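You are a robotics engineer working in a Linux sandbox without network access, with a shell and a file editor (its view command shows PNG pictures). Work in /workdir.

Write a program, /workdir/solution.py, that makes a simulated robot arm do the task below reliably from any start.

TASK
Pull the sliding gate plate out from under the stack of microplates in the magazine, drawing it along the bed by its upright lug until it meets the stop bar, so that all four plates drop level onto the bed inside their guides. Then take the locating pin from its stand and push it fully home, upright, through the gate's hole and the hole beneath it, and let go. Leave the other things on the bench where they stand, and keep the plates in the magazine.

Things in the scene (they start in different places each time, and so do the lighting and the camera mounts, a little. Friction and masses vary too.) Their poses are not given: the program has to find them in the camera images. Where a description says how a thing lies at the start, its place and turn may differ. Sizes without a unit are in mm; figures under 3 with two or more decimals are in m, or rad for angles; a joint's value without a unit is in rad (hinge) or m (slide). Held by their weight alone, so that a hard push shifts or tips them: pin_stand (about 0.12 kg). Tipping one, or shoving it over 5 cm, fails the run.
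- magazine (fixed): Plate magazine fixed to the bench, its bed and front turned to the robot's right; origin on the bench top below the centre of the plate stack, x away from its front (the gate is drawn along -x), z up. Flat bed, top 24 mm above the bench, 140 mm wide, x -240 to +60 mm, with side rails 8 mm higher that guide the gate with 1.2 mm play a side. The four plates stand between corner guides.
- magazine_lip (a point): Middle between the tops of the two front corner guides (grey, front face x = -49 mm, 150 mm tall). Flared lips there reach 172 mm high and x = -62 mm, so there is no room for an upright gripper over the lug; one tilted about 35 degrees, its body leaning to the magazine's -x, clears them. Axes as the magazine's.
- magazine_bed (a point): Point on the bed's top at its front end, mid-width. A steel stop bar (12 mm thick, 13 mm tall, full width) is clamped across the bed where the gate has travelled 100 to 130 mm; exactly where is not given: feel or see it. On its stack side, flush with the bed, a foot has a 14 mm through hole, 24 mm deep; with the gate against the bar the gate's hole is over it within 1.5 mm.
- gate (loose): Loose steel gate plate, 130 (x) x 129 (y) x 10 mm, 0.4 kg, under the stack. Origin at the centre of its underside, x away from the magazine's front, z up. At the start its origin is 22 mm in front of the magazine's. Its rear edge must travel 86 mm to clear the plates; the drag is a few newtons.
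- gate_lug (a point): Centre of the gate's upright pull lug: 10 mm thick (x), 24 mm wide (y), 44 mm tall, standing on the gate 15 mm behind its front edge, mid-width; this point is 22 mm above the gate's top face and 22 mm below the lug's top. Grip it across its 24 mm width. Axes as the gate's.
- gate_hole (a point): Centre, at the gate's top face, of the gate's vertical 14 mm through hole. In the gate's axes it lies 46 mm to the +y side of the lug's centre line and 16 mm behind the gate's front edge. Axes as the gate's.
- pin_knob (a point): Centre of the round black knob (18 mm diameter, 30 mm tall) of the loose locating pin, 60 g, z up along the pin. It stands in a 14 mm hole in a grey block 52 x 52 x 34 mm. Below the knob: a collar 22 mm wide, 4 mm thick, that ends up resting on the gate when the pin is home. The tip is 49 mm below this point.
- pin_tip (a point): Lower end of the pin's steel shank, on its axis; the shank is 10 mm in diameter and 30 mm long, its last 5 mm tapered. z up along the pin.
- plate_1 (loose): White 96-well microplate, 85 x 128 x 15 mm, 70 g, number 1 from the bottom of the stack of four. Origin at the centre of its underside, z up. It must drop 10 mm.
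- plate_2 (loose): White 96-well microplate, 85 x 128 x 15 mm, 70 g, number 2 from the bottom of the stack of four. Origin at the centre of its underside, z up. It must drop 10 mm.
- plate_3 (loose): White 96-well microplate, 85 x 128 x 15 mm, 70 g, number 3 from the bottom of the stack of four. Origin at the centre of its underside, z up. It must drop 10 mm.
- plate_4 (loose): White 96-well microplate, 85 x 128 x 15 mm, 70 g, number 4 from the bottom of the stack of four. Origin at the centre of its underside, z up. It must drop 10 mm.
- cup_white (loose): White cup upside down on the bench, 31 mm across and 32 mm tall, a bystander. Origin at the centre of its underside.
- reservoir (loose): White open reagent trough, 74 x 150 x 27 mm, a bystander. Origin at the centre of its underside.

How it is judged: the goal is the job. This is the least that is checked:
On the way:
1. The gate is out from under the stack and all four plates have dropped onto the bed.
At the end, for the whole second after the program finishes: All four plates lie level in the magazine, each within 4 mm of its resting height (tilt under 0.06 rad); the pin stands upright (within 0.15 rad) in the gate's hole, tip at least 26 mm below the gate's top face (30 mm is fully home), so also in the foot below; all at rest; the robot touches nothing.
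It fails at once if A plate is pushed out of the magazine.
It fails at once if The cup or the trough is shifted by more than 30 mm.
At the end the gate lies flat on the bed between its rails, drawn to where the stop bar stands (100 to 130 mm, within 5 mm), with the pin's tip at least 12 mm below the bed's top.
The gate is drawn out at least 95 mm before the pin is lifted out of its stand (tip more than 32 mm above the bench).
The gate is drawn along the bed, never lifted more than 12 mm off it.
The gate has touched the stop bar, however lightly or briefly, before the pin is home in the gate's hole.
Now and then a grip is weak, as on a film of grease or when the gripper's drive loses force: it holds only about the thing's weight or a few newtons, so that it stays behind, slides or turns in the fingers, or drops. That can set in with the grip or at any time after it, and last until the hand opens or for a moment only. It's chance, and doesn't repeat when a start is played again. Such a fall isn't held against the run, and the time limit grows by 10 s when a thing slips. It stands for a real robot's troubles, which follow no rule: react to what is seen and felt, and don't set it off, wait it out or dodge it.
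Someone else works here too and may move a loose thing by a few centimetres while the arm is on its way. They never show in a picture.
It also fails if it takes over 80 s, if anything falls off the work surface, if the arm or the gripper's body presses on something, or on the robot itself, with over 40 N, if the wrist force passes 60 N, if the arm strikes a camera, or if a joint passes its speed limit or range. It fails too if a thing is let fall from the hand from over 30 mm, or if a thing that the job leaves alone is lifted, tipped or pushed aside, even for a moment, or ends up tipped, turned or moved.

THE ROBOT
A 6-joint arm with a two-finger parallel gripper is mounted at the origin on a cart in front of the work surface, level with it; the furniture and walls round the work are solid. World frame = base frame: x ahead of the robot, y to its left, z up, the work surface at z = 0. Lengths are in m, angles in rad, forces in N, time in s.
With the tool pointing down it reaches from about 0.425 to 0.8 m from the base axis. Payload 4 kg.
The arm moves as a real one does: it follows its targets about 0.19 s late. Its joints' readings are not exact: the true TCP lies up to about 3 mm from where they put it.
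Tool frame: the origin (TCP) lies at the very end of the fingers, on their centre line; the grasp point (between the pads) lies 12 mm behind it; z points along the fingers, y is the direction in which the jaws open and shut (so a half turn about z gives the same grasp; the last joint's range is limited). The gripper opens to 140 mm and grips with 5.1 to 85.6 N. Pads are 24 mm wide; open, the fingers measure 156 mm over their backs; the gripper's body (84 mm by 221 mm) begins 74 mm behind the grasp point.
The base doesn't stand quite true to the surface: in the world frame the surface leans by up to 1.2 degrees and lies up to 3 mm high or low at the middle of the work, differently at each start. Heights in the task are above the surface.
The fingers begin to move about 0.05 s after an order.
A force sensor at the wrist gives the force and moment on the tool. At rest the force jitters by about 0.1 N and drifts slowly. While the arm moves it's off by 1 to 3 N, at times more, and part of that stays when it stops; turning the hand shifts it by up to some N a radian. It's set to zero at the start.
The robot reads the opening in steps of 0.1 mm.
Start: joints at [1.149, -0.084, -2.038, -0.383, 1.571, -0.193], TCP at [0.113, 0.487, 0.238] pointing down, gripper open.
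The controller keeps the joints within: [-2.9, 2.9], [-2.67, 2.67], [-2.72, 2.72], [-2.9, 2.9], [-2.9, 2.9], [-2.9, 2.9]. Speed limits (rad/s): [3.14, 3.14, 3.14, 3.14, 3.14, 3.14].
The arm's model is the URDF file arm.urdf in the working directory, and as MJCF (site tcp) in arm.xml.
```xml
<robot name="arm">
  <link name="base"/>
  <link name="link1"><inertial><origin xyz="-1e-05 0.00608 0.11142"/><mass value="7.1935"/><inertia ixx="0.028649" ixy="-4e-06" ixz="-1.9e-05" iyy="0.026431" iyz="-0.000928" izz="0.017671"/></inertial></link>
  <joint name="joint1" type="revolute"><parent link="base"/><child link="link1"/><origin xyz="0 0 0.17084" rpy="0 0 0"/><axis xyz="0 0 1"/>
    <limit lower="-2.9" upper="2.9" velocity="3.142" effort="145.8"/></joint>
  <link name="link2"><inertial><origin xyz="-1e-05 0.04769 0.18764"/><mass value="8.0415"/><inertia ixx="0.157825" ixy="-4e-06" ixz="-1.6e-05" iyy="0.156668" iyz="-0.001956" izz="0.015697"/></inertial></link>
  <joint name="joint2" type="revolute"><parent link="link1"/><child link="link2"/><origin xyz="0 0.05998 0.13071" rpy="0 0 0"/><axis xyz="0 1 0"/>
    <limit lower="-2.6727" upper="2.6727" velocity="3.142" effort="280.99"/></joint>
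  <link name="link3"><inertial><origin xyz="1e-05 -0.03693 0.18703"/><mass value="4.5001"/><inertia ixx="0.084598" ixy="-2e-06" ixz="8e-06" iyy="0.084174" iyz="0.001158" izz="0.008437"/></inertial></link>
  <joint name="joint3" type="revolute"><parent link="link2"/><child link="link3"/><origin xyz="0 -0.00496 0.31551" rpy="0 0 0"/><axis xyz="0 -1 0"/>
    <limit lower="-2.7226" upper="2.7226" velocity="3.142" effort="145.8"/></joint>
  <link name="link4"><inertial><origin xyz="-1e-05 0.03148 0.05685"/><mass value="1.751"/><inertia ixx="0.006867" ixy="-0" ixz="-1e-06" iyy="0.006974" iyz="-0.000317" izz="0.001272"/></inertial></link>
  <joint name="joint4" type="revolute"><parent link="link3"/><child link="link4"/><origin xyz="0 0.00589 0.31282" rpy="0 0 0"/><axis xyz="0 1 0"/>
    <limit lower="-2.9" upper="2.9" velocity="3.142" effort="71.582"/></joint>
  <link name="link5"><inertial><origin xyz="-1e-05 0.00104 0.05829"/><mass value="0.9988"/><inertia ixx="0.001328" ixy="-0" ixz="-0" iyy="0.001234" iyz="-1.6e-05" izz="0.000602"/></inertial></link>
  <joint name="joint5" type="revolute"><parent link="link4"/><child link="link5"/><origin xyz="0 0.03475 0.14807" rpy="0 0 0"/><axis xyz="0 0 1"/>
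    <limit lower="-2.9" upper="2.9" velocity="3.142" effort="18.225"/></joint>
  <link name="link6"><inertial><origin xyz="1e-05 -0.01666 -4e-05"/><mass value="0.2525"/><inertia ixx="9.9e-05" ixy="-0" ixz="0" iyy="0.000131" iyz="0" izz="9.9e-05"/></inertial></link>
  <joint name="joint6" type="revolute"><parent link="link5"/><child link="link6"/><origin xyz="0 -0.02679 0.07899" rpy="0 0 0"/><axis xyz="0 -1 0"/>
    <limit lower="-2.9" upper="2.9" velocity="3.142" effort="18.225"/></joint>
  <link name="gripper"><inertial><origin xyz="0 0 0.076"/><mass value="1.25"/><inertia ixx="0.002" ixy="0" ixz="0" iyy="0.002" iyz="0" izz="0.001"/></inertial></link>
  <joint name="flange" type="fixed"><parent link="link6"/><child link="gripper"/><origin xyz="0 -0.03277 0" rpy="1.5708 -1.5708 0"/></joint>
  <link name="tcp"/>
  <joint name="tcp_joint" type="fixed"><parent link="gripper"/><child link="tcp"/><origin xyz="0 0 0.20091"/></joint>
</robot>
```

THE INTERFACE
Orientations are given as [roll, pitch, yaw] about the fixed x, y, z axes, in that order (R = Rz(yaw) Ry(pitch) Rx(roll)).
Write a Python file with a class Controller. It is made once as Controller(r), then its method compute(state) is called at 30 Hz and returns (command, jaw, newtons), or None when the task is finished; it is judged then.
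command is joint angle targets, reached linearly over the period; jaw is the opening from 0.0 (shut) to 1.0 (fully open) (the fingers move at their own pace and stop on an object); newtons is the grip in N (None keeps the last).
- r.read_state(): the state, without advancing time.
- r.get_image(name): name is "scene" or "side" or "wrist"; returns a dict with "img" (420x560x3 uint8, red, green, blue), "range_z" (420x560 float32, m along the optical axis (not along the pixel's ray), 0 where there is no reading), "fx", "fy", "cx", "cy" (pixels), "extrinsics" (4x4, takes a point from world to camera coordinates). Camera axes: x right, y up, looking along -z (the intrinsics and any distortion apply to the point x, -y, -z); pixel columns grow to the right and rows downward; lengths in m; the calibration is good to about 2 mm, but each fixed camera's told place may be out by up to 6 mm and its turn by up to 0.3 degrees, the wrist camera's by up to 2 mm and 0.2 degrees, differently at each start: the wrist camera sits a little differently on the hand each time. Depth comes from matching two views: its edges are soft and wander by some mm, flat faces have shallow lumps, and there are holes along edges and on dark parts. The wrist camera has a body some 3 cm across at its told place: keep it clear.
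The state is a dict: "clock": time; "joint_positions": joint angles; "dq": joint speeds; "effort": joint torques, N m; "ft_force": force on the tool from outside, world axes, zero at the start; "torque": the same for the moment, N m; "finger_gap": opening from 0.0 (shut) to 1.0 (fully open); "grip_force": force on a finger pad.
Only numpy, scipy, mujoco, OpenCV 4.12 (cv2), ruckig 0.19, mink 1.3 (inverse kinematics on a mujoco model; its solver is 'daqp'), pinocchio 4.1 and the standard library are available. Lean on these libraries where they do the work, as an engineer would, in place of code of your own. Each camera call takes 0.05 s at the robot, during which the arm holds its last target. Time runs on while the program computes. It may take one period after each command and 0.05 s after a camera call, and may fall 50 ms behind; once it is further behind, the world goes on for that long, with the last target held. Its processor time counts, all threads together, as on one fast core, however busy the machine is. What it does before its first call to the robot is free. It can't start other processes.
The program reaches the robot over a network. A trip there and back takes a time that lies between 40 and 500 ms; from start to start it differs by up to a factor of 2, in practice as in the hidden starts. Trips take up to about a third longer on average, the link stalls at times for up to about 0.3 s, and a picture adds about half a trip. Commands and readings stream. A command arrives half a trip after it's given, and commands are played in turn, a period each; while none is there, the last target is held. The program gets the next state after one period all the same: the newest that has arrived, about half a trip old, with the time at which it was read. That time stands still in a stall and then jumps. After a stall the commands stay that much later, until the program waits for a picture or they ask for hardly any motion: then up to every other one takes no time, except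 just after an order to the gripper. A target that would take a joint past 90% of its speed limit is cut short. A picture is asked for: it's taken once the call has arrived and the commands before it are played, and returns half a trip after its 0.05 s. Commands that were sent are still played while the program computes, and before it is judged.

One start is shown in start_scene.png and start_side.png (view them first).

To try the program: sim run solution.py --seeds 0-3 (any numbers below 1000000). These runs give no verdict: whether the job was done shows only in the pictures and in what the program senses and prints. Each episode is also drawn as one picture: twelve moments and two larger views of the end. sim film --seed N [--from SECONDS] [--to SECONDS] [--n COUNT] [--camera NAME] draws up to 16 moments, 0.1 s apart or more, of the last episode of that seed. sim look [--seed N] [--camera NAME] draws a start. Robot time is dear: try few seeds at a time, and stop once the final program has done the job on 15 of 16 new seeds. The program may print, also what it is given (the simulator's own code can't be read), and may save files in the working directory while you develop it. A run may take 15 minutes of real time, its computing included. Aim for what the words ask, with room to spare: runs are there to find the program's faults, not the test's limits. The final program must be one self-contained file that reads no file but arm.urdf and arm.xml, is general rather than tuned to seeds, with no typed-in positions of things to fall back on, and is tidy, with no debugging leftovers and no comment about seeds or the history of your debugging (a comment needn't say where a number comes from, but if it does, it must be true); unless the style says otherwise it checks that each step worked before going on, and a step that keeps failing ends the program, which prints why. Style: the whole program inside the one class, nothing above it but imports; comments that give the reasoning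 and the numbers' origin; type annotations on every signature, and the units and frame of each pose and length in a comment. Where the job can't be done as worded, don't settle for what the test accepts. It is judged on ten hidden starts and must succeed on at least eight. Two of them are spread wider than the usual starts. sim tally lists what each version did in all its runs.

View /workdir/start_scene.png

View /workdir/start_side.png

```bash
cd /workdir; ls -la; cat arm.xml; sim --help; nproc; python3 --version
```

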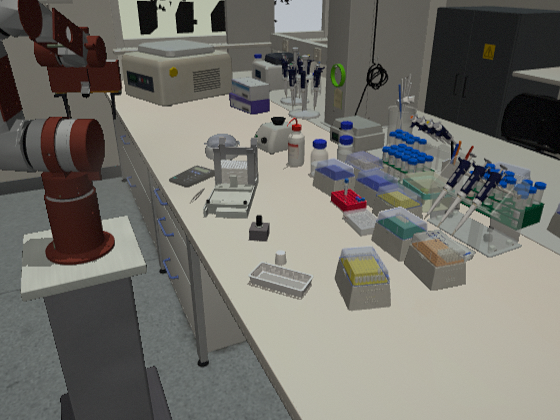

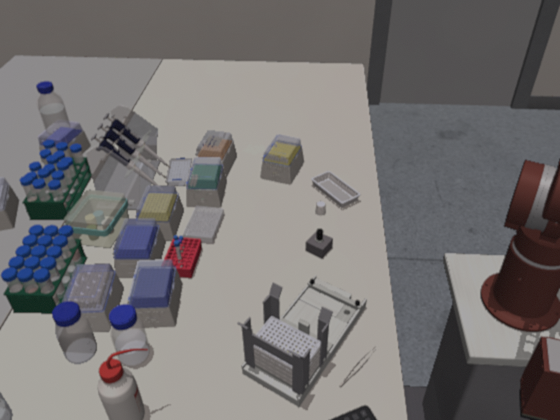

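```text
total 636
drwxr-xr-x  3 agent agent   4096 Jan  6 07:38 .
drwxr-xr-x 23 root  root    4096 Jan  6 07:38 ..
-rw-r--r--  1 agent agent   3069 Jan  1  1970 arm.urdf
-rw-r--r--  1 agent agent   2104 Jan  1  1970 arm.xml
drwxr-xr-x  2 agent agent   4096 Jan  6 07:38 pics
-rw-r--r--  1 agent agent 355540 Jan  1  1970 start_scene.png
-rw-r--r--  1 agent agent 273224 Jan  1  1970 start_side.png
<mujoco model="arm">
  <compiler angle="radian" eulerseq="XYZ"/>
  <worldbody>
    <body name="link1" pos="0 0 0.17084" euler="0 0 0">
      <joint name="joint1" axis="0 0 1" range="-2.9 2.9" armature="2.16"/>
      <inertial pos="-1e-05 0.00608 0.11142" mass="7.1935" fullinertia="0.028649 0.026431 0.017671 -4e-06 -1.9e-05 -0.000928"/>
      <body name="link2" pos="0 0.05998 0.13071" euler="0 0 0">
        <joint name="joint2" axis="0 1 0" range="-2.6727 2.6727" armature="5.34"/>
        <inertial pos="-1e-05 0.04769 0.18764" mass="8.0415" fullinertia="0.157825 0.156668 0.015697 -4e-06 -1.6e-05 -0.001956"/>
        <body name="link3" pos="0 -0.00496 0.31551" euler="0 0 0">
          <joint name="joint3" axis="0 -1 0" range="-2.7226 2.7226" armature="1.9"/>
          <inertial pos="1e-05 -0.03693 0.18703" mass="4.5001" fullinertia="0.084598 0.084174 0.008437 -2e-06 8e-06 0.001158"/>
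          <body name="link4" pos="0 0.00589 0.31282" euler="0 0 0">
            <joint name="joint4" axis="0 1 0" range="-2.9 2.9" armature="0.581"/>
            <inertial pos="-1e-05 0.03148 0.05685" mass="1.751" fullinertia="0.006867 0.006974 0.001272 -0 -1e-06 -0.000317"/>
            <body name="link5" pos="0 0.03475 0.14807" euler="0 0 0">
              <joint name="joint5" axis="0 0 1" range="-2.9 2.9" armature="0.115"/>
              <inertial pos="-1e-05 0.00104 0.05829" mass="0.9988" fullinertia="0.001328 0.001234 0.000602 -0 -0 -1.6e-05"/>
              <body name="link6" pos="0 -0.02679 0.07899" euler="0 0 0">
                <joint name="joint6" axis="0 -1 0" range="-2.9 2.9" armature="0.103"/>
                <inertial pos="1e-05 -0.01666 -4e-05" mass="0.2525" fullinertia="9.9e-05 0.000131 9.9e-05 -0 0 0"/>
                <body name="gripper" pos="0 -0.03277 0" euler="1.5708 -1.5708 0">
                  <inertial pos="0 0 0.076" mass="1.25" diaginertia="0.002 0.002 0.001"/>
                  <site name="tcp" pos="0 0 0.20091"/>
                </body>
              </body>
            </body>
          </body>
        </body>
      </body>
    </body>
  </worldbody>
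</mujoco>usage: sim [-h] {run,look,film,tally} ...

positional arguments:
  {run,look,film,tally}

options:
  -h, --help            show this help message and exit
4
Python 3.13.15
```

```bash
cd /workdir; for c in run look film tally; do sim $c --help; done; ls pics; sim look --seed 1; sim look --seed 2 --camera side; sim look --seed 1 --camera wrist; ls pics
```

```text
usage: sim run [-h] [--seeds SEEDS] [--film] program

positional arguments:
  program

options:
  -h, --help     show this help message and exit
  --seeds SEEDS
  --film
usage: sim look [-h] [--seed SEED] [--camera CAMERA]

options:
  -h, --help       show this help message and exit
  --seed SEED
  --camera CAMERA
usage: sim film [-h] [--seed SEED] [--from START] [--to STOP] [--n N]
                [--camera CAMERA]

options:
  -h, --help       show this help message and exit
  --seed SEED
  --from START
  --to STOP
  --n N
  --camera CAMERA
usage: sim tally [-h] [program]

positional arguments:
  program

options:
  -h, --help  show this help message and exit
picture: /workdir/pics/look_1.png
picture: /workdir/pics/look_2.png
picture: /workdir/pics/look_3.png
look_1.png
look_2.png
look_3.png
```

View /workdir/pics/look_1.png

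View /workdir/pics/look_2.png

View /workdir/pics/look_3.png

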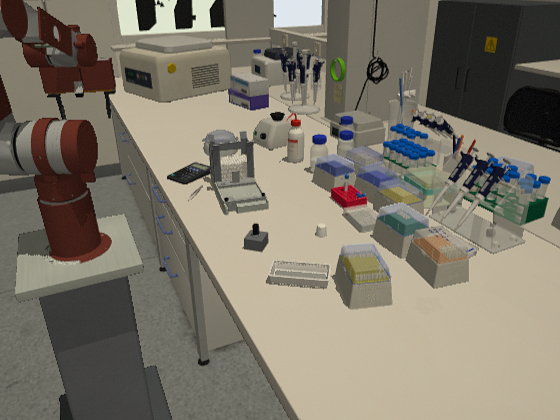

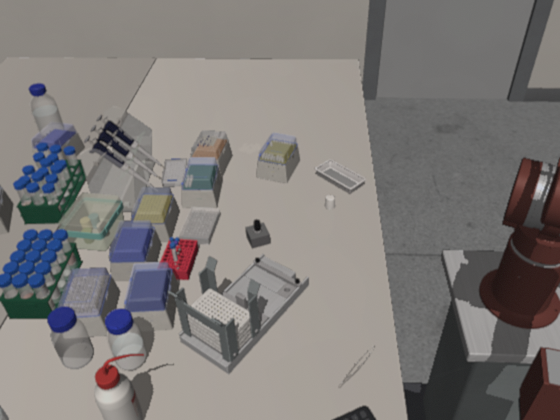

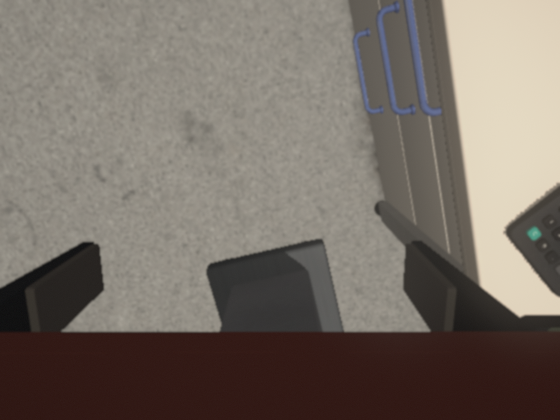

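```bash
cd /workdir; mkdir -p dev data; cat > dev/p0.py <<'E'
import numpy as np, pickle, time
class Controller:
    def __init__(s,r):
        s.r=r; st=r.read_state(); print(st)
        d={'st':st}
        for n in ['scene','side','wrist']:
            d[n]=r.get_image(n); print(n, r.read_state()['clock'], {k:v for k,v in d[n].items() if k not in('img','range_z')})
        pickle.dump(d,open('data/p0_%d.pkl'%(time.time()*1000),'wb'))
    def compute(s,st): return None
E
sim run dev/p0.py --seeds 0-5; ls data
```

```text
seed 0: ran (1.67 s)
  peaks (forces smoothed over 0.04 s; joint_speed as a share of its limit): {'wrist_N': 0.08, 'joint_speed': 0.0}
  printed:
    {'clock': 0.0, 'joint_positions': array([ 1.14949492, -0.08379103, -2.04714217, -0.37864092,  1.57084177,
           -0.19255681]), 'dq': array([ 3.05284186e-05, -8.09615230e-04, -2.63014615e-03, -1.04809313e-03,
           -3.21100994e-03,  2.46746184e-04]), 'effort': array([ 2.52556937e-02, -2.63005916e+01,  2.56231304e+01, -6.05546313e+00,
           -1.13258459e-02,  2.55827207e-03]), 'ft_force': array([0., 0., 0.]), 'torque': array([-5.27534160e-05, -7.42257416e-04,  4.48999230e-04]), 'grip_force': 0.0, 'finger_gap': 1.0000142389292326}
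    scene 0.1 {'fx': 473.48449386326627, 'fy': 473.48449386326627, 'cx': 289.3929970847174, 'cy': 199.1269936016377, 'extrinsics': array([[ 0.9001157 , -0.4342729 , -0.03462315, -0.56652219],
           [ 0.20996562,  0.36281101,  0.90790011, -0.142252  ],
           [-0.38171476, -0.82448482,  0.41775427, -1.34131528],
           [ 0.        ,  0.        ,  0.        ,  1.        ]])}
    side 0.225 {'fx': 517.1321626847051, 'fy': 517.1321626847051, 'cx': 286.63999392256346, 'cy': 202.8720252870098, 'extrinsics': array([[-0.99840479, -0.05557313, -0.00997494,  0.52787775],
           [ 0.02747752, -0.63257863,  0.77400857, -0.23367354],
           [-0.04932401,  0.77249978,  0.63309654, -1.21434542],
           [ 0.        ,  0.        ,  0.        ,  1.        ]])}
    wrist 0.35 {'fx': 410.7333035458382, 'fy': 410.7333035458382, 'cx': 285.72925128730157, 'cy': 210.14664189396356, 'extrinsics': array([[ 0.97394615, -0.22676085, -0.00290191, -0.01190304],
           [ 0.21930049,  0.94500852, -0.24262356, -0.44816291],
           [ 0.05775985,  0.23566589,  0.97011617, -0.53735831],
           [ 0.        ,  0.        ,  0.        ,  1.        ]])}
seed 1: ran (1.72 s)
  peaks (forces smoothed over 0.04 s; joint_speed as a share of its limit): {'wrist_N': 0.09, 'joint_speed': 0.0}
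  printed:
    {'clock': 0.0, 'joint_positions': array([ 1.14970333, -0.08376932, -2.04724608, -0.37864065,  1.57089998,
           -0.19248669]), 'dq': array([-0.00195963,  0.00064583, -0.00202637,  0.00027755,  0.00252125,
            0.00286175]), 'effort': array([-4.39580384e-01, -2.57337454e+01,  2.58076782e+01, -6.08762668e+00,
           -2.09958653e-02,  5.80214875e-03]), 'ft_force': array([0., 0., 0.]), 'torque': array([0.00860319, 0.00573513, 0.00324177]), 'grip_force': 0.0, 'finger_gap': 1.0000142389292326}
    scene 0.1 {'fx': 473.48449386326627, 'fy': 473.48449386326627, 'cx': 289.3929970847174, 'cy': 199.1269936016377, 'extrinsics': array([[ 0.90052682, -0.43446965, -0.016958  , -0.59127088],
           [ 0.20312286,  0.38588881,  0.89990607, -0.14180429],
           [-0.38443797, -0.81383411,  0.43575394, -1.31658233],
           [ 0.        ,  0.        ,  0.        ,  1.        ]])}
    side 0.2583 {'fx': 517.1321626847051, 'fy': 517.1321626847051, 'cx': 286.63999392256346, 'cy': 202.8720252870098, 'extrinsics': array([[-0.99918979, -0.0387536 ,  0.010859  ,  0.5283154 ],
           [ 0.03298795, -0.63404889,  0.77258902, -0.23102846],
           [-0.02305547,  0.77232128,  0.63481358, -1.24588779],
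           [ 0.        ,  0.        ,  0.        ,  1.        ]])}
    wrist 0.3833 {'fx': 410.7333035458382, 'fy': 410.7333035458382, 'cx': 285.72925128730157, 'cy': 210.14664189396356, 'extrinsics': array([[ 0.97398203, -0.22660601, -0.00295202, -0.01187599],
           [ 0.21913488,  0.94503161, -0.24268324, -0.44812597],
           [ 0.05778324,  0.23572223,  0.97010109, -0.53734981],
           [ 0.        ,  0.        ,  0.        ,  1.        ]])}
seed 2: ran (1.8 s)
  peaks (forces smoothed over 0.04 s; joint_speed as a share of its limit): {'wrist_N': 0.11, 'joint_speed': 0.0}
  printed:
    {'clock': 0.0, 'joint_positions': array([ 1.14951662, -0.08371337, -2.04713165, -0.37865953,  1.57080972,
           -0.19246617]), 'dq': array([-0.00260591, -0.00132432,  0.00265673,  0.00118774,  0.0010737 ,
           -0.00276146]), 'effort': array([ 1.36027240e-01, -2.66854038e+01,  2.55790723e+01, -6.04753937e+00,
           -6.61709101e-03, -4.52847124e-03]), 'ft_force': array([0., 0., 0.]), 'torque': array([-0.00013207,  0.00124985,  0.00094251]), 'grip_force': 0.0, 'finger_gap': 1.0000142389292326}
    scene 0.2167 {'fx': 473.48449386326627, 'fy': 473.48449386326627, 'cx': 289.3929970847174, 'cy': 199.1269936016377, 'extrinsics': array([[ 0.90406842, -0.42738395,  0.00180355, -0.57642345],
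           [ 0.17848359,  0.3813836 ,  0.90702269, -0.11471055],
           [-0.38833478, -0.81968866,  0.42107789, -1.34184975],
           [ 0.        ,  0.        ,  0.        ,  1.        ]])}
    side 0.35 {'fx': 517.1321626847051, 'fy': 517.1321626847051, 'cx': 286.63999392256346, 'cy': 202.8720252870098, 'extrinsics': array([[-0.99840388, -0.05123116, -0.02377111,  0.55666682],
           [ 0.01526691, -0.65004362,  0.75974352, -0.21547143],
           [-0.0543748 ,  0.75816796,  0.64978821, -1.22433611],
           [ 0.        ,  0.        ,  0.        ,  1.        ]])}
    wrist 0.475 {'fx': 410.7333035458382, 'fy': 410.7333035458382, 'cx': 285.72925128730157, 'cy': 210.14664189396356, 'extrinsics': array([[ 0.97393896, -0.22679197, -0.00288059, -0.01191295],
           [ 0.21934045,  0.94501969, -0.24254392, -0.44818737],
           [ 0.05772922,  0.23559114,  0.97013615, -0.53736792],
           [ 0.        ,  0.        ,  0.        ,  1.        ]])}
seed 3: ran (1.73 s)
  peaks (forces smoothed over 0.04 s; joint_speed as a share of its limit): {'wrist_N': 0.06, 'joint_speed': 0.0}
  printed:
    {'clock': 0.0, 'joint_positions': array([ 1.14933187, -0.08377196, -2.03799199, -0.37858831,  1.57078285,
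           -0.19250155]), 'dq': array([-0.00259448,  0.00172196,  0.00100382,  0.0022975 , -0.00178529,
           -0.00175522]), 'effort': array([ 8.44026035e-01, -2.64111946e+01,  2.75426312e+01, -6.10339435e+00,
            2.75098286e-02, -6.61827549e-04]), 'ft_force': array([0., 0., 0.]), 'torque': array([-0.00677281,  0.00106081,  0.00516308]), 'grip_force': 0.0, 'finger_gap': 1.0000142389292326}
    scene 0.1167 {'fx': 473.48449386326627, 'fy': 473.48449386326627, 'cx': 289.3929970847174, 'cy': 199.1269936016377, 'extrinsics': array([[ 0.9119435 , -0.40839486,  0.03965725, -0.56887122],
           [ 0.13741921,  0.39505885,  0.90831959, -0.10622608],
           [-0.38662   , -0.82288647,  0.41639264, -1.33065462],
           [ 0.        ,  0.        ,  0.        ,  1.        ]])}
    side 0.2583 {'fx': 517.1321626847051, 'fy': 517.1321626847051, 'cx': 286.63999392256346, 'cy': 202.8720252870098, 'extrinsics': array([[-9.95460510e-01, -9.51728265e-02,  7.11281169e-04,
             5.29358317e-01],
           [ 6.19663888e-02, -6.42429076e-01,  7.63835747e-01,
            -2.31478003e-01],
           [-7.22394593e-02,  7.60412398e-01,  6.45410292e-01,
            -1.21048816e+00],
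           [ 0.00000000e+00,  0.00000000e+00,  0.00000000e+00,
             1.00000000e+00]])}
    wrist 0.4083 {'fx': 410.7333035458382, 'fy': 410.7333035458382, 'cx': 285.72925128730157, 'cy': 210.14664189396356, 'extrinsics': array([[ 0.97390769, -0.22694219, -0.00102691, -0.01304576],
           [ 0.22041787,  0.94696699, -0.23381505, -0.45352342],
           [ 0.05403495,  0.22748793,  0.97228055, -0.53895175],
           [ 0.        ,  0.        ,  0.        ,  1.        ]])}
seed 4: ran (1.89 s)
  peaks (forces smoothed over 0.04 s; joint_speed as a share of its limit): {'wrist_N': 0.07, 'joint_speed': 0.0}
  printed:
    {'clock': 0.0, 'joint_positions': array([ 1.149662  , -0.08376731, -2.0379737 , -0.37847687,  1.57087815,
           -0.1925026 ]), 'dq': array([-0.00114426,  0.00061584, -0.00043443, -0.00179099, -0.00221639,
            0.00058854]), 'effort': array([-3.23929856e-01, -2.57253229e+01,  2.77559220e+01, -6.15142441e+00,
           -2.41254643e-02, -3.63877573e-03]), 'ft_force': array([0., 0., 0.]), 'torque': array([ 0.00120144, -0.0022471 ,  0.01051532]), 'grip_force': 0.0, 'finger_gap': 1.0000142389292326}
    scene 0.1583 {'fx': 473.48449386326627, 'fy': 473.48449386326627, 'cx': 289.3929970847174, 'cy': 199.1269936016377, 'extrinsics': array([[ 0.90289024, -0.42982861, -0.00604872, -0.5834428 ],
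           [ 0.20219928,  0.41223486,  0.88835684, -0.1231765 ],
           [-0.37934769, -0.80331176,  0.45911387, -1.32960601],
           [ 0.        ,  0.        ,  0.        ,  1.        ]])}
    side 0.375 {'fx': 517.1321626847051, 'fy': 517.1321626847051, 'cx': 286.63999392256346, 'cy': 202.8720252870098, 'extrinsics': array([[-0.99505756, -0.09321614,  0.03422289,  0.53401831],
           [ 0.08487625, -0.61953033,  0.78037055, -0.27424958],
           [-0.05154101,  0.77941833,  0.62438017, -1.23164008],
           [ 0.        ,  0.        ,  0.        ,  1.        ]])}
    wrist 0.55 {'fx': 410.7333035458382, 'fy': 410.7333035458382, 'cx': 285.72925128730157, 'cy': 210.14664189396356, 'extrinsics': array([[ 0.97398175, -0.22662346, -0.00116172, -0.01297672],
           [ 0.22007417,  0.94703313, -0.23387092, -0.45349415],
           [ 0.05410082,  0.22753035,  0.97226696, -0.53895773],
           [ 0.        ,  0.        ,  0.        ,  1.        ]])}
seed 5: ran (1.97 s)
  peaks (forces smoothed over 0.04 s; joint_speed as a share of its limit): {'wrist_N': 0.07, 'joint_speed': 0.0}
  printed:
    {'clock': 0.0, 'joint_positions': array([ 1.14952554, -0.08379339, -2.0471552 , -0.37869498,  1.57087133,
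           -0.19253599]), 'dq': array([-0.00064373,  0.00369981, -0.00133147, -0.00346157, -0.00027137,
           -0.0003607 ]), 'effort': array([ 4.43118322e-02, -2.65074892e+01,  2.55574142e+01, -6.03930887e+00,
           -2.24669756e-02,  3.00404161e-03]), 'ft_force': array([0., 0., 0.]), 'torque': array([-0.01011985, -0.00355926, -0.00086336]), 'grip_force': 0.0, 'finger_gap': 1.0000142389292326}
    scene 0.1167 {'fx': 473.48449386326627, 'fy': 473.48449386326627, 'cx': 289.3929970847174, 'cy': 199.1269936016377, 'extrinsics': array([[ 0.89501958, -0.44551076, -0.02145033, -0.58564813],
           [ 0.19680429,  0.35130299,  0.9153438 , -0.16370699],
           [-0.40025995, -0.82347214,  0.40210148, -1.3033228 ],
           [ 0.        ,  0.        ,  0.        ,  1.        ]])}
    side 0.475 {'fx': 517.1321626847051, 'fy': 517.1321626847051, 'cx': 286.63999392256346, 'cy': 202.8720252870098, 'extrinsics': array([[-0.99951762, -0.02617958, -0.01670819,  0.53919735],
           [ 0.00461404, -0.65718983,  0.75371098, -0.19942073],
           [-0.03071229,  0.75327031,  0.6569936 , -1.2285635 ],
           [ 0.        ,  0.        ,  0.        ,  1.        ]])}
    wrist 0.6333 {'fx': 410.7333035458382, 'fy': 410.7333035458382, 'cx': 285.72925128730157, 'cy': 210.14664189396356, 'extrinsics': array([[ 0.97394471, -0.22676696, -0.00290742, -0.01190261],
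           [ 0.21930737,  0.94501667, -0.2425856 , -0.44818305],
           [ 0.05775795,  0.23562734,  0.97012565, -0.53736216],
           [ 0.        ,  0.        ,  0.        ,  1.        ]])}
6 run
p0_1799221160153.pkl
p0_1799221160396.pkl
p0_1799221160955.pkl
p0_1799221160957.pkl
p0_1799221165600.pkl
p0_1799221165699.pkl
```

```bash
cd /workdir; cat > dev/u.py <<'E'
import numpy as np, pickle, glob, cv2, mujoco
np.set_printoptions(precision=4,suppress=True,linewidth=150)
m=mujoco.MjModel.from_xml_path('/workdir/arm.xml'); d=mujoco.MjData(m)
def fk(q):
    d.qpos[:]=q; mujoco.mj_kinematics(m,d); T=np.eye(4); T[:3,:3]=d.site_xmat[0].reshape(3,3); T[:3,3]=d.site_xpos[0]; return T
def cloud(im):
    z=im['range_z']; v,u=np.mgrid[:420,:560]
    P=np.stack([(u-im['cx'])/im['fx']*z,-(v-im['cy'])/im['fy']*z,-z],-1)
    C=np.linalg.inv(im['extrinsics']); return P@C[:3,:3].T+C[:3,3], z>0
def top(P,ok,img,x0=.25,x1=.95,y0=-.45,y1=.5,res=.002,zmax=.2):
    H=np.full((int((x1-x0)/res),int((y1-y0)/res)),-1.); I=np.zeros(H.shape+(3,),np.uint8)
    p=P[ok];c=img[ok]; o=np.argsort(p[:,2]);p=p[o];c=c[o]
    i=((x1-p[:,0])/res).astype(int);j=((y1-p[:,1])/res).astype(int);k=(i>=0)&(j>=0)&(i<H.shape[0])&(j<H.shape[1])&(p[:,2]<.4)
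    H[i[k],j[k]]=p[k,2];I[i[k],j[k]]=c[k]
    h=cv2.applyColorMap(np.clip((H+.01)/zmax*255,0,255).astype(np.uint8),cv2.COLORMAP_TURBO);h[H==-1]=0
    return h,I[...,::-1]
E
cat > dev/a.py <<'E'
from u import *
fs=sorted(glob.glob('data/p0*'));rows=[]
for f in fs:
    D=pickle.load(open(f,'rb'));T=fk(D['st']['joint_positions'])
    if f==fs[0]:
        print(T);
        for n in('scene','side'):print(np.linalg.inv(D[n]['extrinsics'])[:3,3])
    print((np.linalg.inv(T)@np.linalg.inv(D['wrist']['extrinsics']))[:3])
    r=[]
    for n in('scene','side'):
        P,ok=cloud(D[n]);r+=list(top(P,ok,D[n]['img']))
    rows.append(np.hstack(r))
cv2.imwrite('pics/a.png',np.vstack(rows[:4]))
E
python3 dev/a.py
```

View /workdir/pics/a.png

```text
[[ 0.2266  0.974  -0.0058  0.1113]
 [ 0.9739 -0.2266 -0.0128  0.4826]
 [-0.0138 -0.0028 -0.9999  0.2326]
 [ 0.      0.      0.      1.    ]]
[ 0.0551 -1.2736  0.6913]
[0.5068 0.8362 0.9637]
[[ 0.      0.9734  0.2293  0.0673]
 [ 1.     -0.0001  0.0001  0.0135]
 [ 0.0002  0.2293 -0.9734 -0.1809]]
[[ 0.0001  0.9734  0.2292  0.0673]
 [ 1.     -0.0001  0.0002  0.0135]
 [ 0.0002  0.2292 -0.9734 -0.1809]]
[[ 0.      0.9733  0.2294  0.0673]
 [ 1.     -0.0001  0.0002  0.0135]
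 [ 0.0002  0.2294 -0.9733 -0.1808]]
[[ 0.      0.9734  0.2292  0.0673]
 [ 1.     -0.0001  0.0001  0.0135]
 [ 0.0001  0.2292 -0.9734 -0.1809]]
[[ 0.      0.9734  0.2292  0.0673]
 [ 1.     -0.0001  0.0001  0.0135]
 [ 0.0001  0.2292 -0.9734 -0.1809]]
[[ 0.      0.9733  0.2294  0.0673]
 [ 1.     -0.      0.0002  0.0135]
 [ 0.0002  0.2294 -0.9733 -0.1808]]
```

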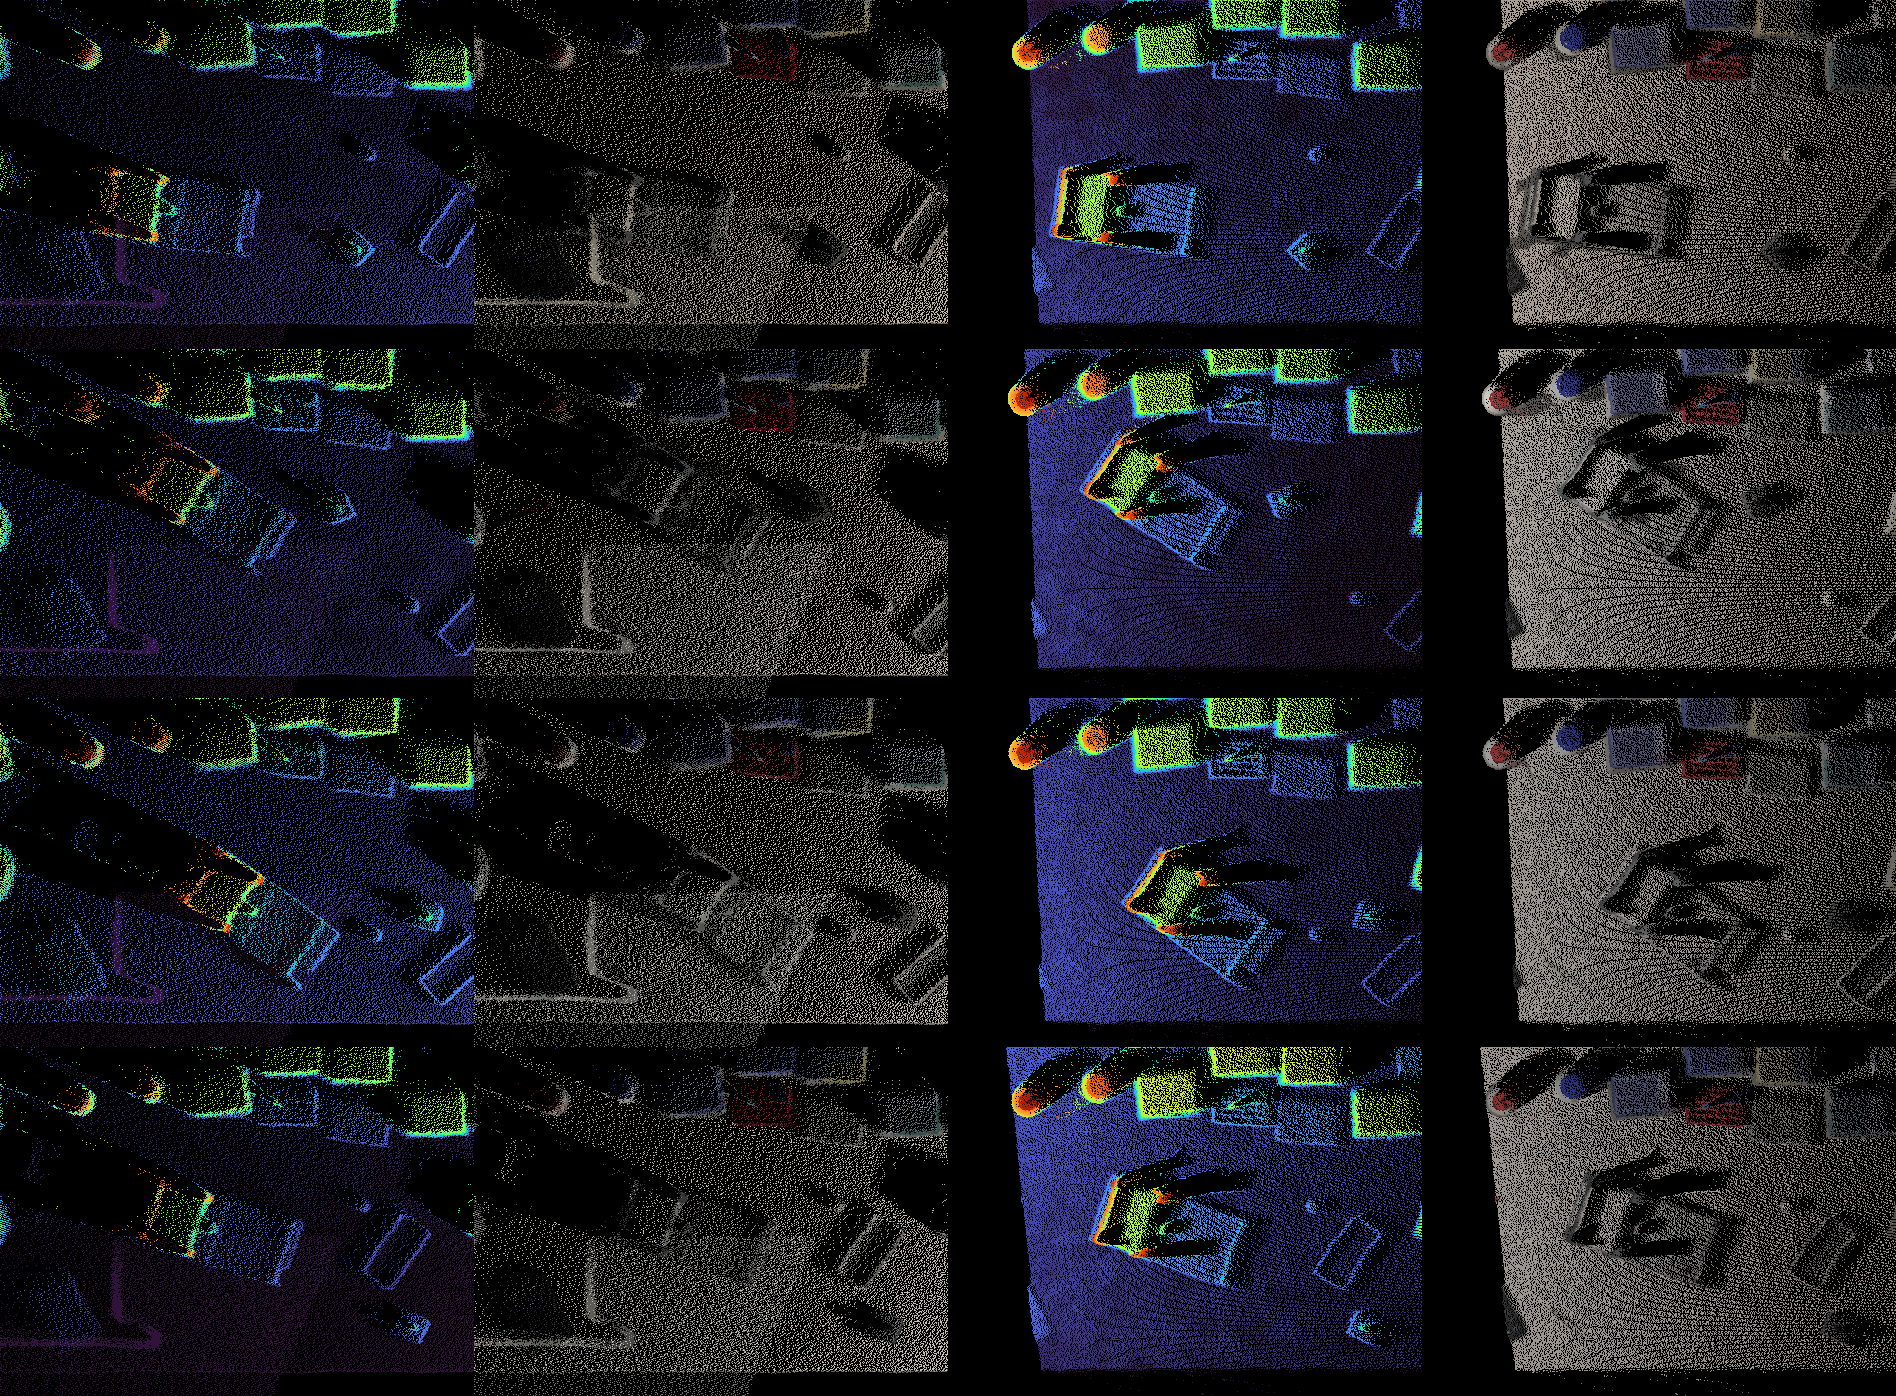

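```bash
cd /workdir; cat > dev/core.py <<'E'
import time, pickle
import cv2, mink, mujoco, numpy as np, ruckig
from scipy.spatial.transform import Rotation as Rot
class Controller:
    DT=1/30
    def __init__(self,r):
        self.model=mujoco.MjModel.from_xml_path('arm.xml')
        self.cfg=mink.Configuration(self.model)
        self.task=mink.FrameTask('tcp','site',1.0,0.5,lm_damping=1e-6)
        self.limits=[mink.ConfigurationLimit(self.model)]
        self.r=r; self.state=r.read_state(); self.q=np.array(self.state['joint_positions']); self.T=self.fk(self.q)
        self.jaw=1.0; self.force=20.; self.rec={}; self.log=[]
        self.script=self.job()
    def compute(self,state):
        self.state=state
        self.log.append(np.r_[state['clock'],self.T[:3,3],self.fk(state['joint_positions'])[:3,3],state['ft_force'],state['torque'],state['finger_gap'],state['grip_force']])
        try: next(self.script)
        except StopIteration:
            self.rec['log']=np.array(self.log)
            pickle.dump(self.rec,open('data/p1_%d.pkl'%(time.time()*1000),'wb')); return None
        return self.q.copy(),self.jaw,self.force
    def fk(self,q):
        self.cfg.update(np.asarray(q)); return self.cfg.get_transform_frame_to_world('tcp','site').as_matrix()
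    def ik(self,T,q):
        self.cfg.update(q); self.task.set_target(mink.SE3.from_matrix(T))
        for _ in range(30):
            self.cfg.integrate_inplace(mink.solve_ik(self.cfg,[self.task],1.0,'daqp',damping=1e-6,limits=self.limits),1.0)
            if np.linalg.norm(self.task.compute_error(self.cfg))<2e-5: break
        return self.cfg.q.copy()
    def pose(self,p,R):
        T=np.eye(4);T[:3,:3]=R;T[:3,3]=p;return T
    def move(self,T,v=.35,a=1.0):
        T0=self.T; dp=T[:3,3]-T0[:3,3]; w=Rot.from_matrix(T[:3,:3]@T0[:3,:3].T).as_rotvec()
        L=max(np.linalg.norm(dp),.25*np.linalg.norm(w),1e-6)
        i=ruckig.InputParameter(1);i.target_position=[L];i.max_velocity=[v];i.max_acceleration=[a];i.max_jerk=[6*a]
        tr=ruckig.Trajectory(1);ruckig.Ruckig(1).calculate(i,tr)
        for k in range(1,int(tr.duration/self.DT)+2):
            s=tr.at_time(min(k*self.DT,tr.duration))[0][0]/L
            self.T=self.pose(T0[:3,3]+s*dp,Rot.from_rotvec(s*w).as_matrix()@T0[:3,:3]); self.q=self.ik(self.T,self.q); yield
    def wait(self,t):
        for _ in range(int(t*30)): yield
    def snap(self,key,n='wrist'):
        yield from self.wait(.6)
        im=self.r.get_image(n); im['st']=self.r.read_state(); self.rec[key]=im
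    def cloud(self,im):
        z=im['range_z']; v,u=np.nonzero(z>0); z=z[v,u]
        P=np.stack([(u-im['cx'])/im['fx']*z,-(v-im['cy'])/im['fy']*z,-z],-1)
        C=np.linalg.inv(im['extrinsics']); return P@C[:3,:3].T+C[:3,3]
    def plane(self,P):
        P=P[::7]; A=np.c_[P[:,:2],np.ones(len(P))]; c=np.zeros(3)
        for tol in(.02,.012,.007,.004,.004):
            k=abs(P[:,2]-A@c)<tol; c=np.linalg.lstsq(A[k],P[k,2],rcond=None)[0]
        return c
    def coarse(self,ims):
        res=.005;lo=np.array([.25,-.55]);n=(140,220);pts=[]
        for im in ims:
            P=self.cloud(im); ij=np.floor((P[:,:2]-lo)/res); P=P[((ij>=0)&(ij<n)).all(1)]
            c=self.plane(P); P[:,2]-=P[:,:2]@c[:2]+c[2]; pts.append(P); print(c)
        P=np.vstack(pts); ij=((P[:,:2]-lo)/res).astype(int)
        parts=[((.015,.045),[(-.235,-.09,-.065,.065)]),((.08,.11),[(-.04,.04,-.06,.06)]),((-.01,.01),[(-.24,.06,.08,.1),(-.24,.06,-.1,-.08),(-.27,-.25,-.07,.07)]),((.125,.18),[(-.06,-.035,.05,.075),(-.06,-.035,-.075,-.05),(.035,.06,-.075,.075)])]
        maps=[]
        for (a,b),_ in parts:
            M=np.zeros(n,np.float32);k=(P[:,2]>a)&(P[:,2]<b);M[ij[k,0],ij[k,1]]=1;maps.append(M)
        g=np.mgrid[-58:59,-58:59]*res;best=(-1,)
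        for yaw in np.radians(np.arange(0,181,4)):
            x=np.cos(yaw)*g[0]+np.sin(yaw)*g[1];y=-np.sin(yaw)*g[0]+np.cos(yaw)*g[1];S=0
            for M,(_,bx) in zip(maps,parts):
                K=sum((x>a)&(x<b)&(y>c_)&(y<d) for a,b,c_,d in bx).astype(np.float32)
                S=S+cv2.filter2D(M,-1,K/K.sum(),borderType=cv2.BORDER_CONSTANT)
            if S.max()>best[0]: best=(S.max(),yaw,lo+res*(np.array(np.unravel_index(S.argmax(),n))+.5))
        print(best)
        z=np.array([-c[0],-c[1],1]);z/=np.linalg.norm(z);x=np.array([np.cos(best[1]),np.sin(best[1]),0]);x-=z*(x@z);x/=np.linalg.norm(x)
        M=self.pose([*best[2],best[2]@c[:2]+c[2]],np.c_[x,np.cross(z,x),z])
        return M,P
    def tool(self,M,p,tilt):
        s,c=np.sin(tilt),np.cos(tilt)
        return M@self.pose(p,np.array([[c,0,s],[0,-1,0],[s,0,-c]]))
    def job(self):
        ims=[self.r.get_image(n) for n in('scene','side')]; self.rec['scene'],self.rec['side']=ims
        M,P=self.coarse(ims); self.rec['M']=M
        T=self.T.copy();T[2,3]=.3; yield from self.move(T)
        yield from self.move(self.tool(M,[-.14,0,.27],0)); yield from self.snap('a')
        yield from self.move(self.tool(M,[-.17,0,.13],0)); yield from self.snap('b')
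        yield from self.move(self.tool(M,[-.15,0,.12],.3)); yield from self.snap('c')
        self.jaw=.4
        yield from self.move(self.tool(M,[-.11,0,.09],.61)); yield from self.snap('d')
        print(self.q)
        yield from self.move(self.tool(M,[-.19,0.046,.11],0)); yield from self.snap('e')
        self.jaw=.13
        yield from self.move(self.tool(M,[-.19,0.0,.25],0)); yield from self.snap('f')
        self.jaw=1.
        yield from self.move(self.pose([.5,-.2,.25],self.T[:3,:3])); yield from self.snap('g')
E
cat > dev/a.py <<'E'
from u import *
from core import Controller as C
import time
c=C.__new__(C)
for f in sorted(glob.glob('data/p0*')):
    D=pickle.load(open(f,'rb'));t=time.process_time();c.coarse([D['scene'],D['side']]);print(time.process_time()-t)
E
python3 dev/a.py && sim run dev/core.py --seeds 0-2
```

```text
[-0.0167  0.0026  0.0105]
[-0.0179 -0.0025  0.0087]
(np.float32(3.4338524), np.float64(1.4660765716752369), array([0.5425, 0.2275]))
0.7925227239999999
[0.0044 0.0173 0.0019]
[ 0.0075  0.017  -0.0076]
(np.float32(3.605379), np.float64(0.9773843811168246), array([0.6925, 0.1375]))
0.7724473970000003
[-0.004   0.0149  0.0143]
[-0.005   0.0133  0.0042]
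(np.float32(3.5204456), np.float64(0.9773843811168246), array([0.5625, 0.0575]))
0.7559950989999997
[ 0.025   0.0025 -0.0224]
[ 0.0215  0.0004 -0.0096]
(np.float32(3.4599864), np.float64(1.2566370614359172), array([0.6075, 0.1375]))
0.7376740529999997
[-0.0128 -0.0044  0.0102]
[-0.0138 -0.0019  0.0063]
(np.float32(3.550588), np.float64(0.9773843811168246), array([0.5925, 0.1525]))
0.7556364059999998
[-0.0006  0.0146  0.0005]
[0.0006 0.0183 0.0017]
(np.float32(3.5043166), np.float64(1.117010721276371), array([0.6525, 0.1525]))
0.7697547580000004
seed 0: ran (15.57 s, 0.38 s of it while the program computed)
  peaks (forces smoothed over 0.04 s; joint_speed as a share of its limit): {'wrist_N': 1.37, 'joint_speed': 0.35}
  printed:
    [-0.00398491  0.01494823  0.01432145]
    [-0.00496086  0.01325288  0.0041931 ]
    (np.float32(3.5204456), np.float64(0.9773843811168246), array([0.5625, 0.0575]))
    [-0.58232738  0.34247919 -2.45434859 -1.22239688  2.18909264 -1.55719524]
seed 1: ran (15.82 s, 0.38 s of it while the program computed)
  peaks (forces smoothed over 0.04 s; joint_speed as a share of its limit): {'wrist_N': 1.4, 'joint_speed': 0.35}
  printed:
    [-0.01674405  0.00259863  0.01045518]
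    [-0.01789323 -0.00247203  0.00868775]
    (np.float32(3.4338524), np.float64(1.4660765716752369), array([0.5425, 0.2275]))
    [-0.24107067  0.39280094 -2.18785298 -0.89880219  2.16768467 -1.73586695]
seed 2: ran (16.03 s, 0.37 s of it while the program computed)
  peaks (forces smoothed over 0.04 s; joint_speed as a share of its limit): {'wrist_N': 1.42, 'joint_speed': 0.34}
  printed:
    [0.00436012 0.01730267 0.00186768]
    [ 0.00753424  0.01696632 -0.0076175 ]
    (np.float32(3.605379), np.float64(0.9773843811168246), array([0.6925, 0.1375]))
    [-0.32450792  0.68798776 -2.06093512 -1.3657802   2.17405002 -1.24230375]
seed 0 drawn, picture: /workdir/pics/film_9_0.png
seed 1 drawn, picture: /workdir/pics/film_9_1.png
seed 2 drawn, picture: /workdir/pics/film_9_2.png
3 run
```

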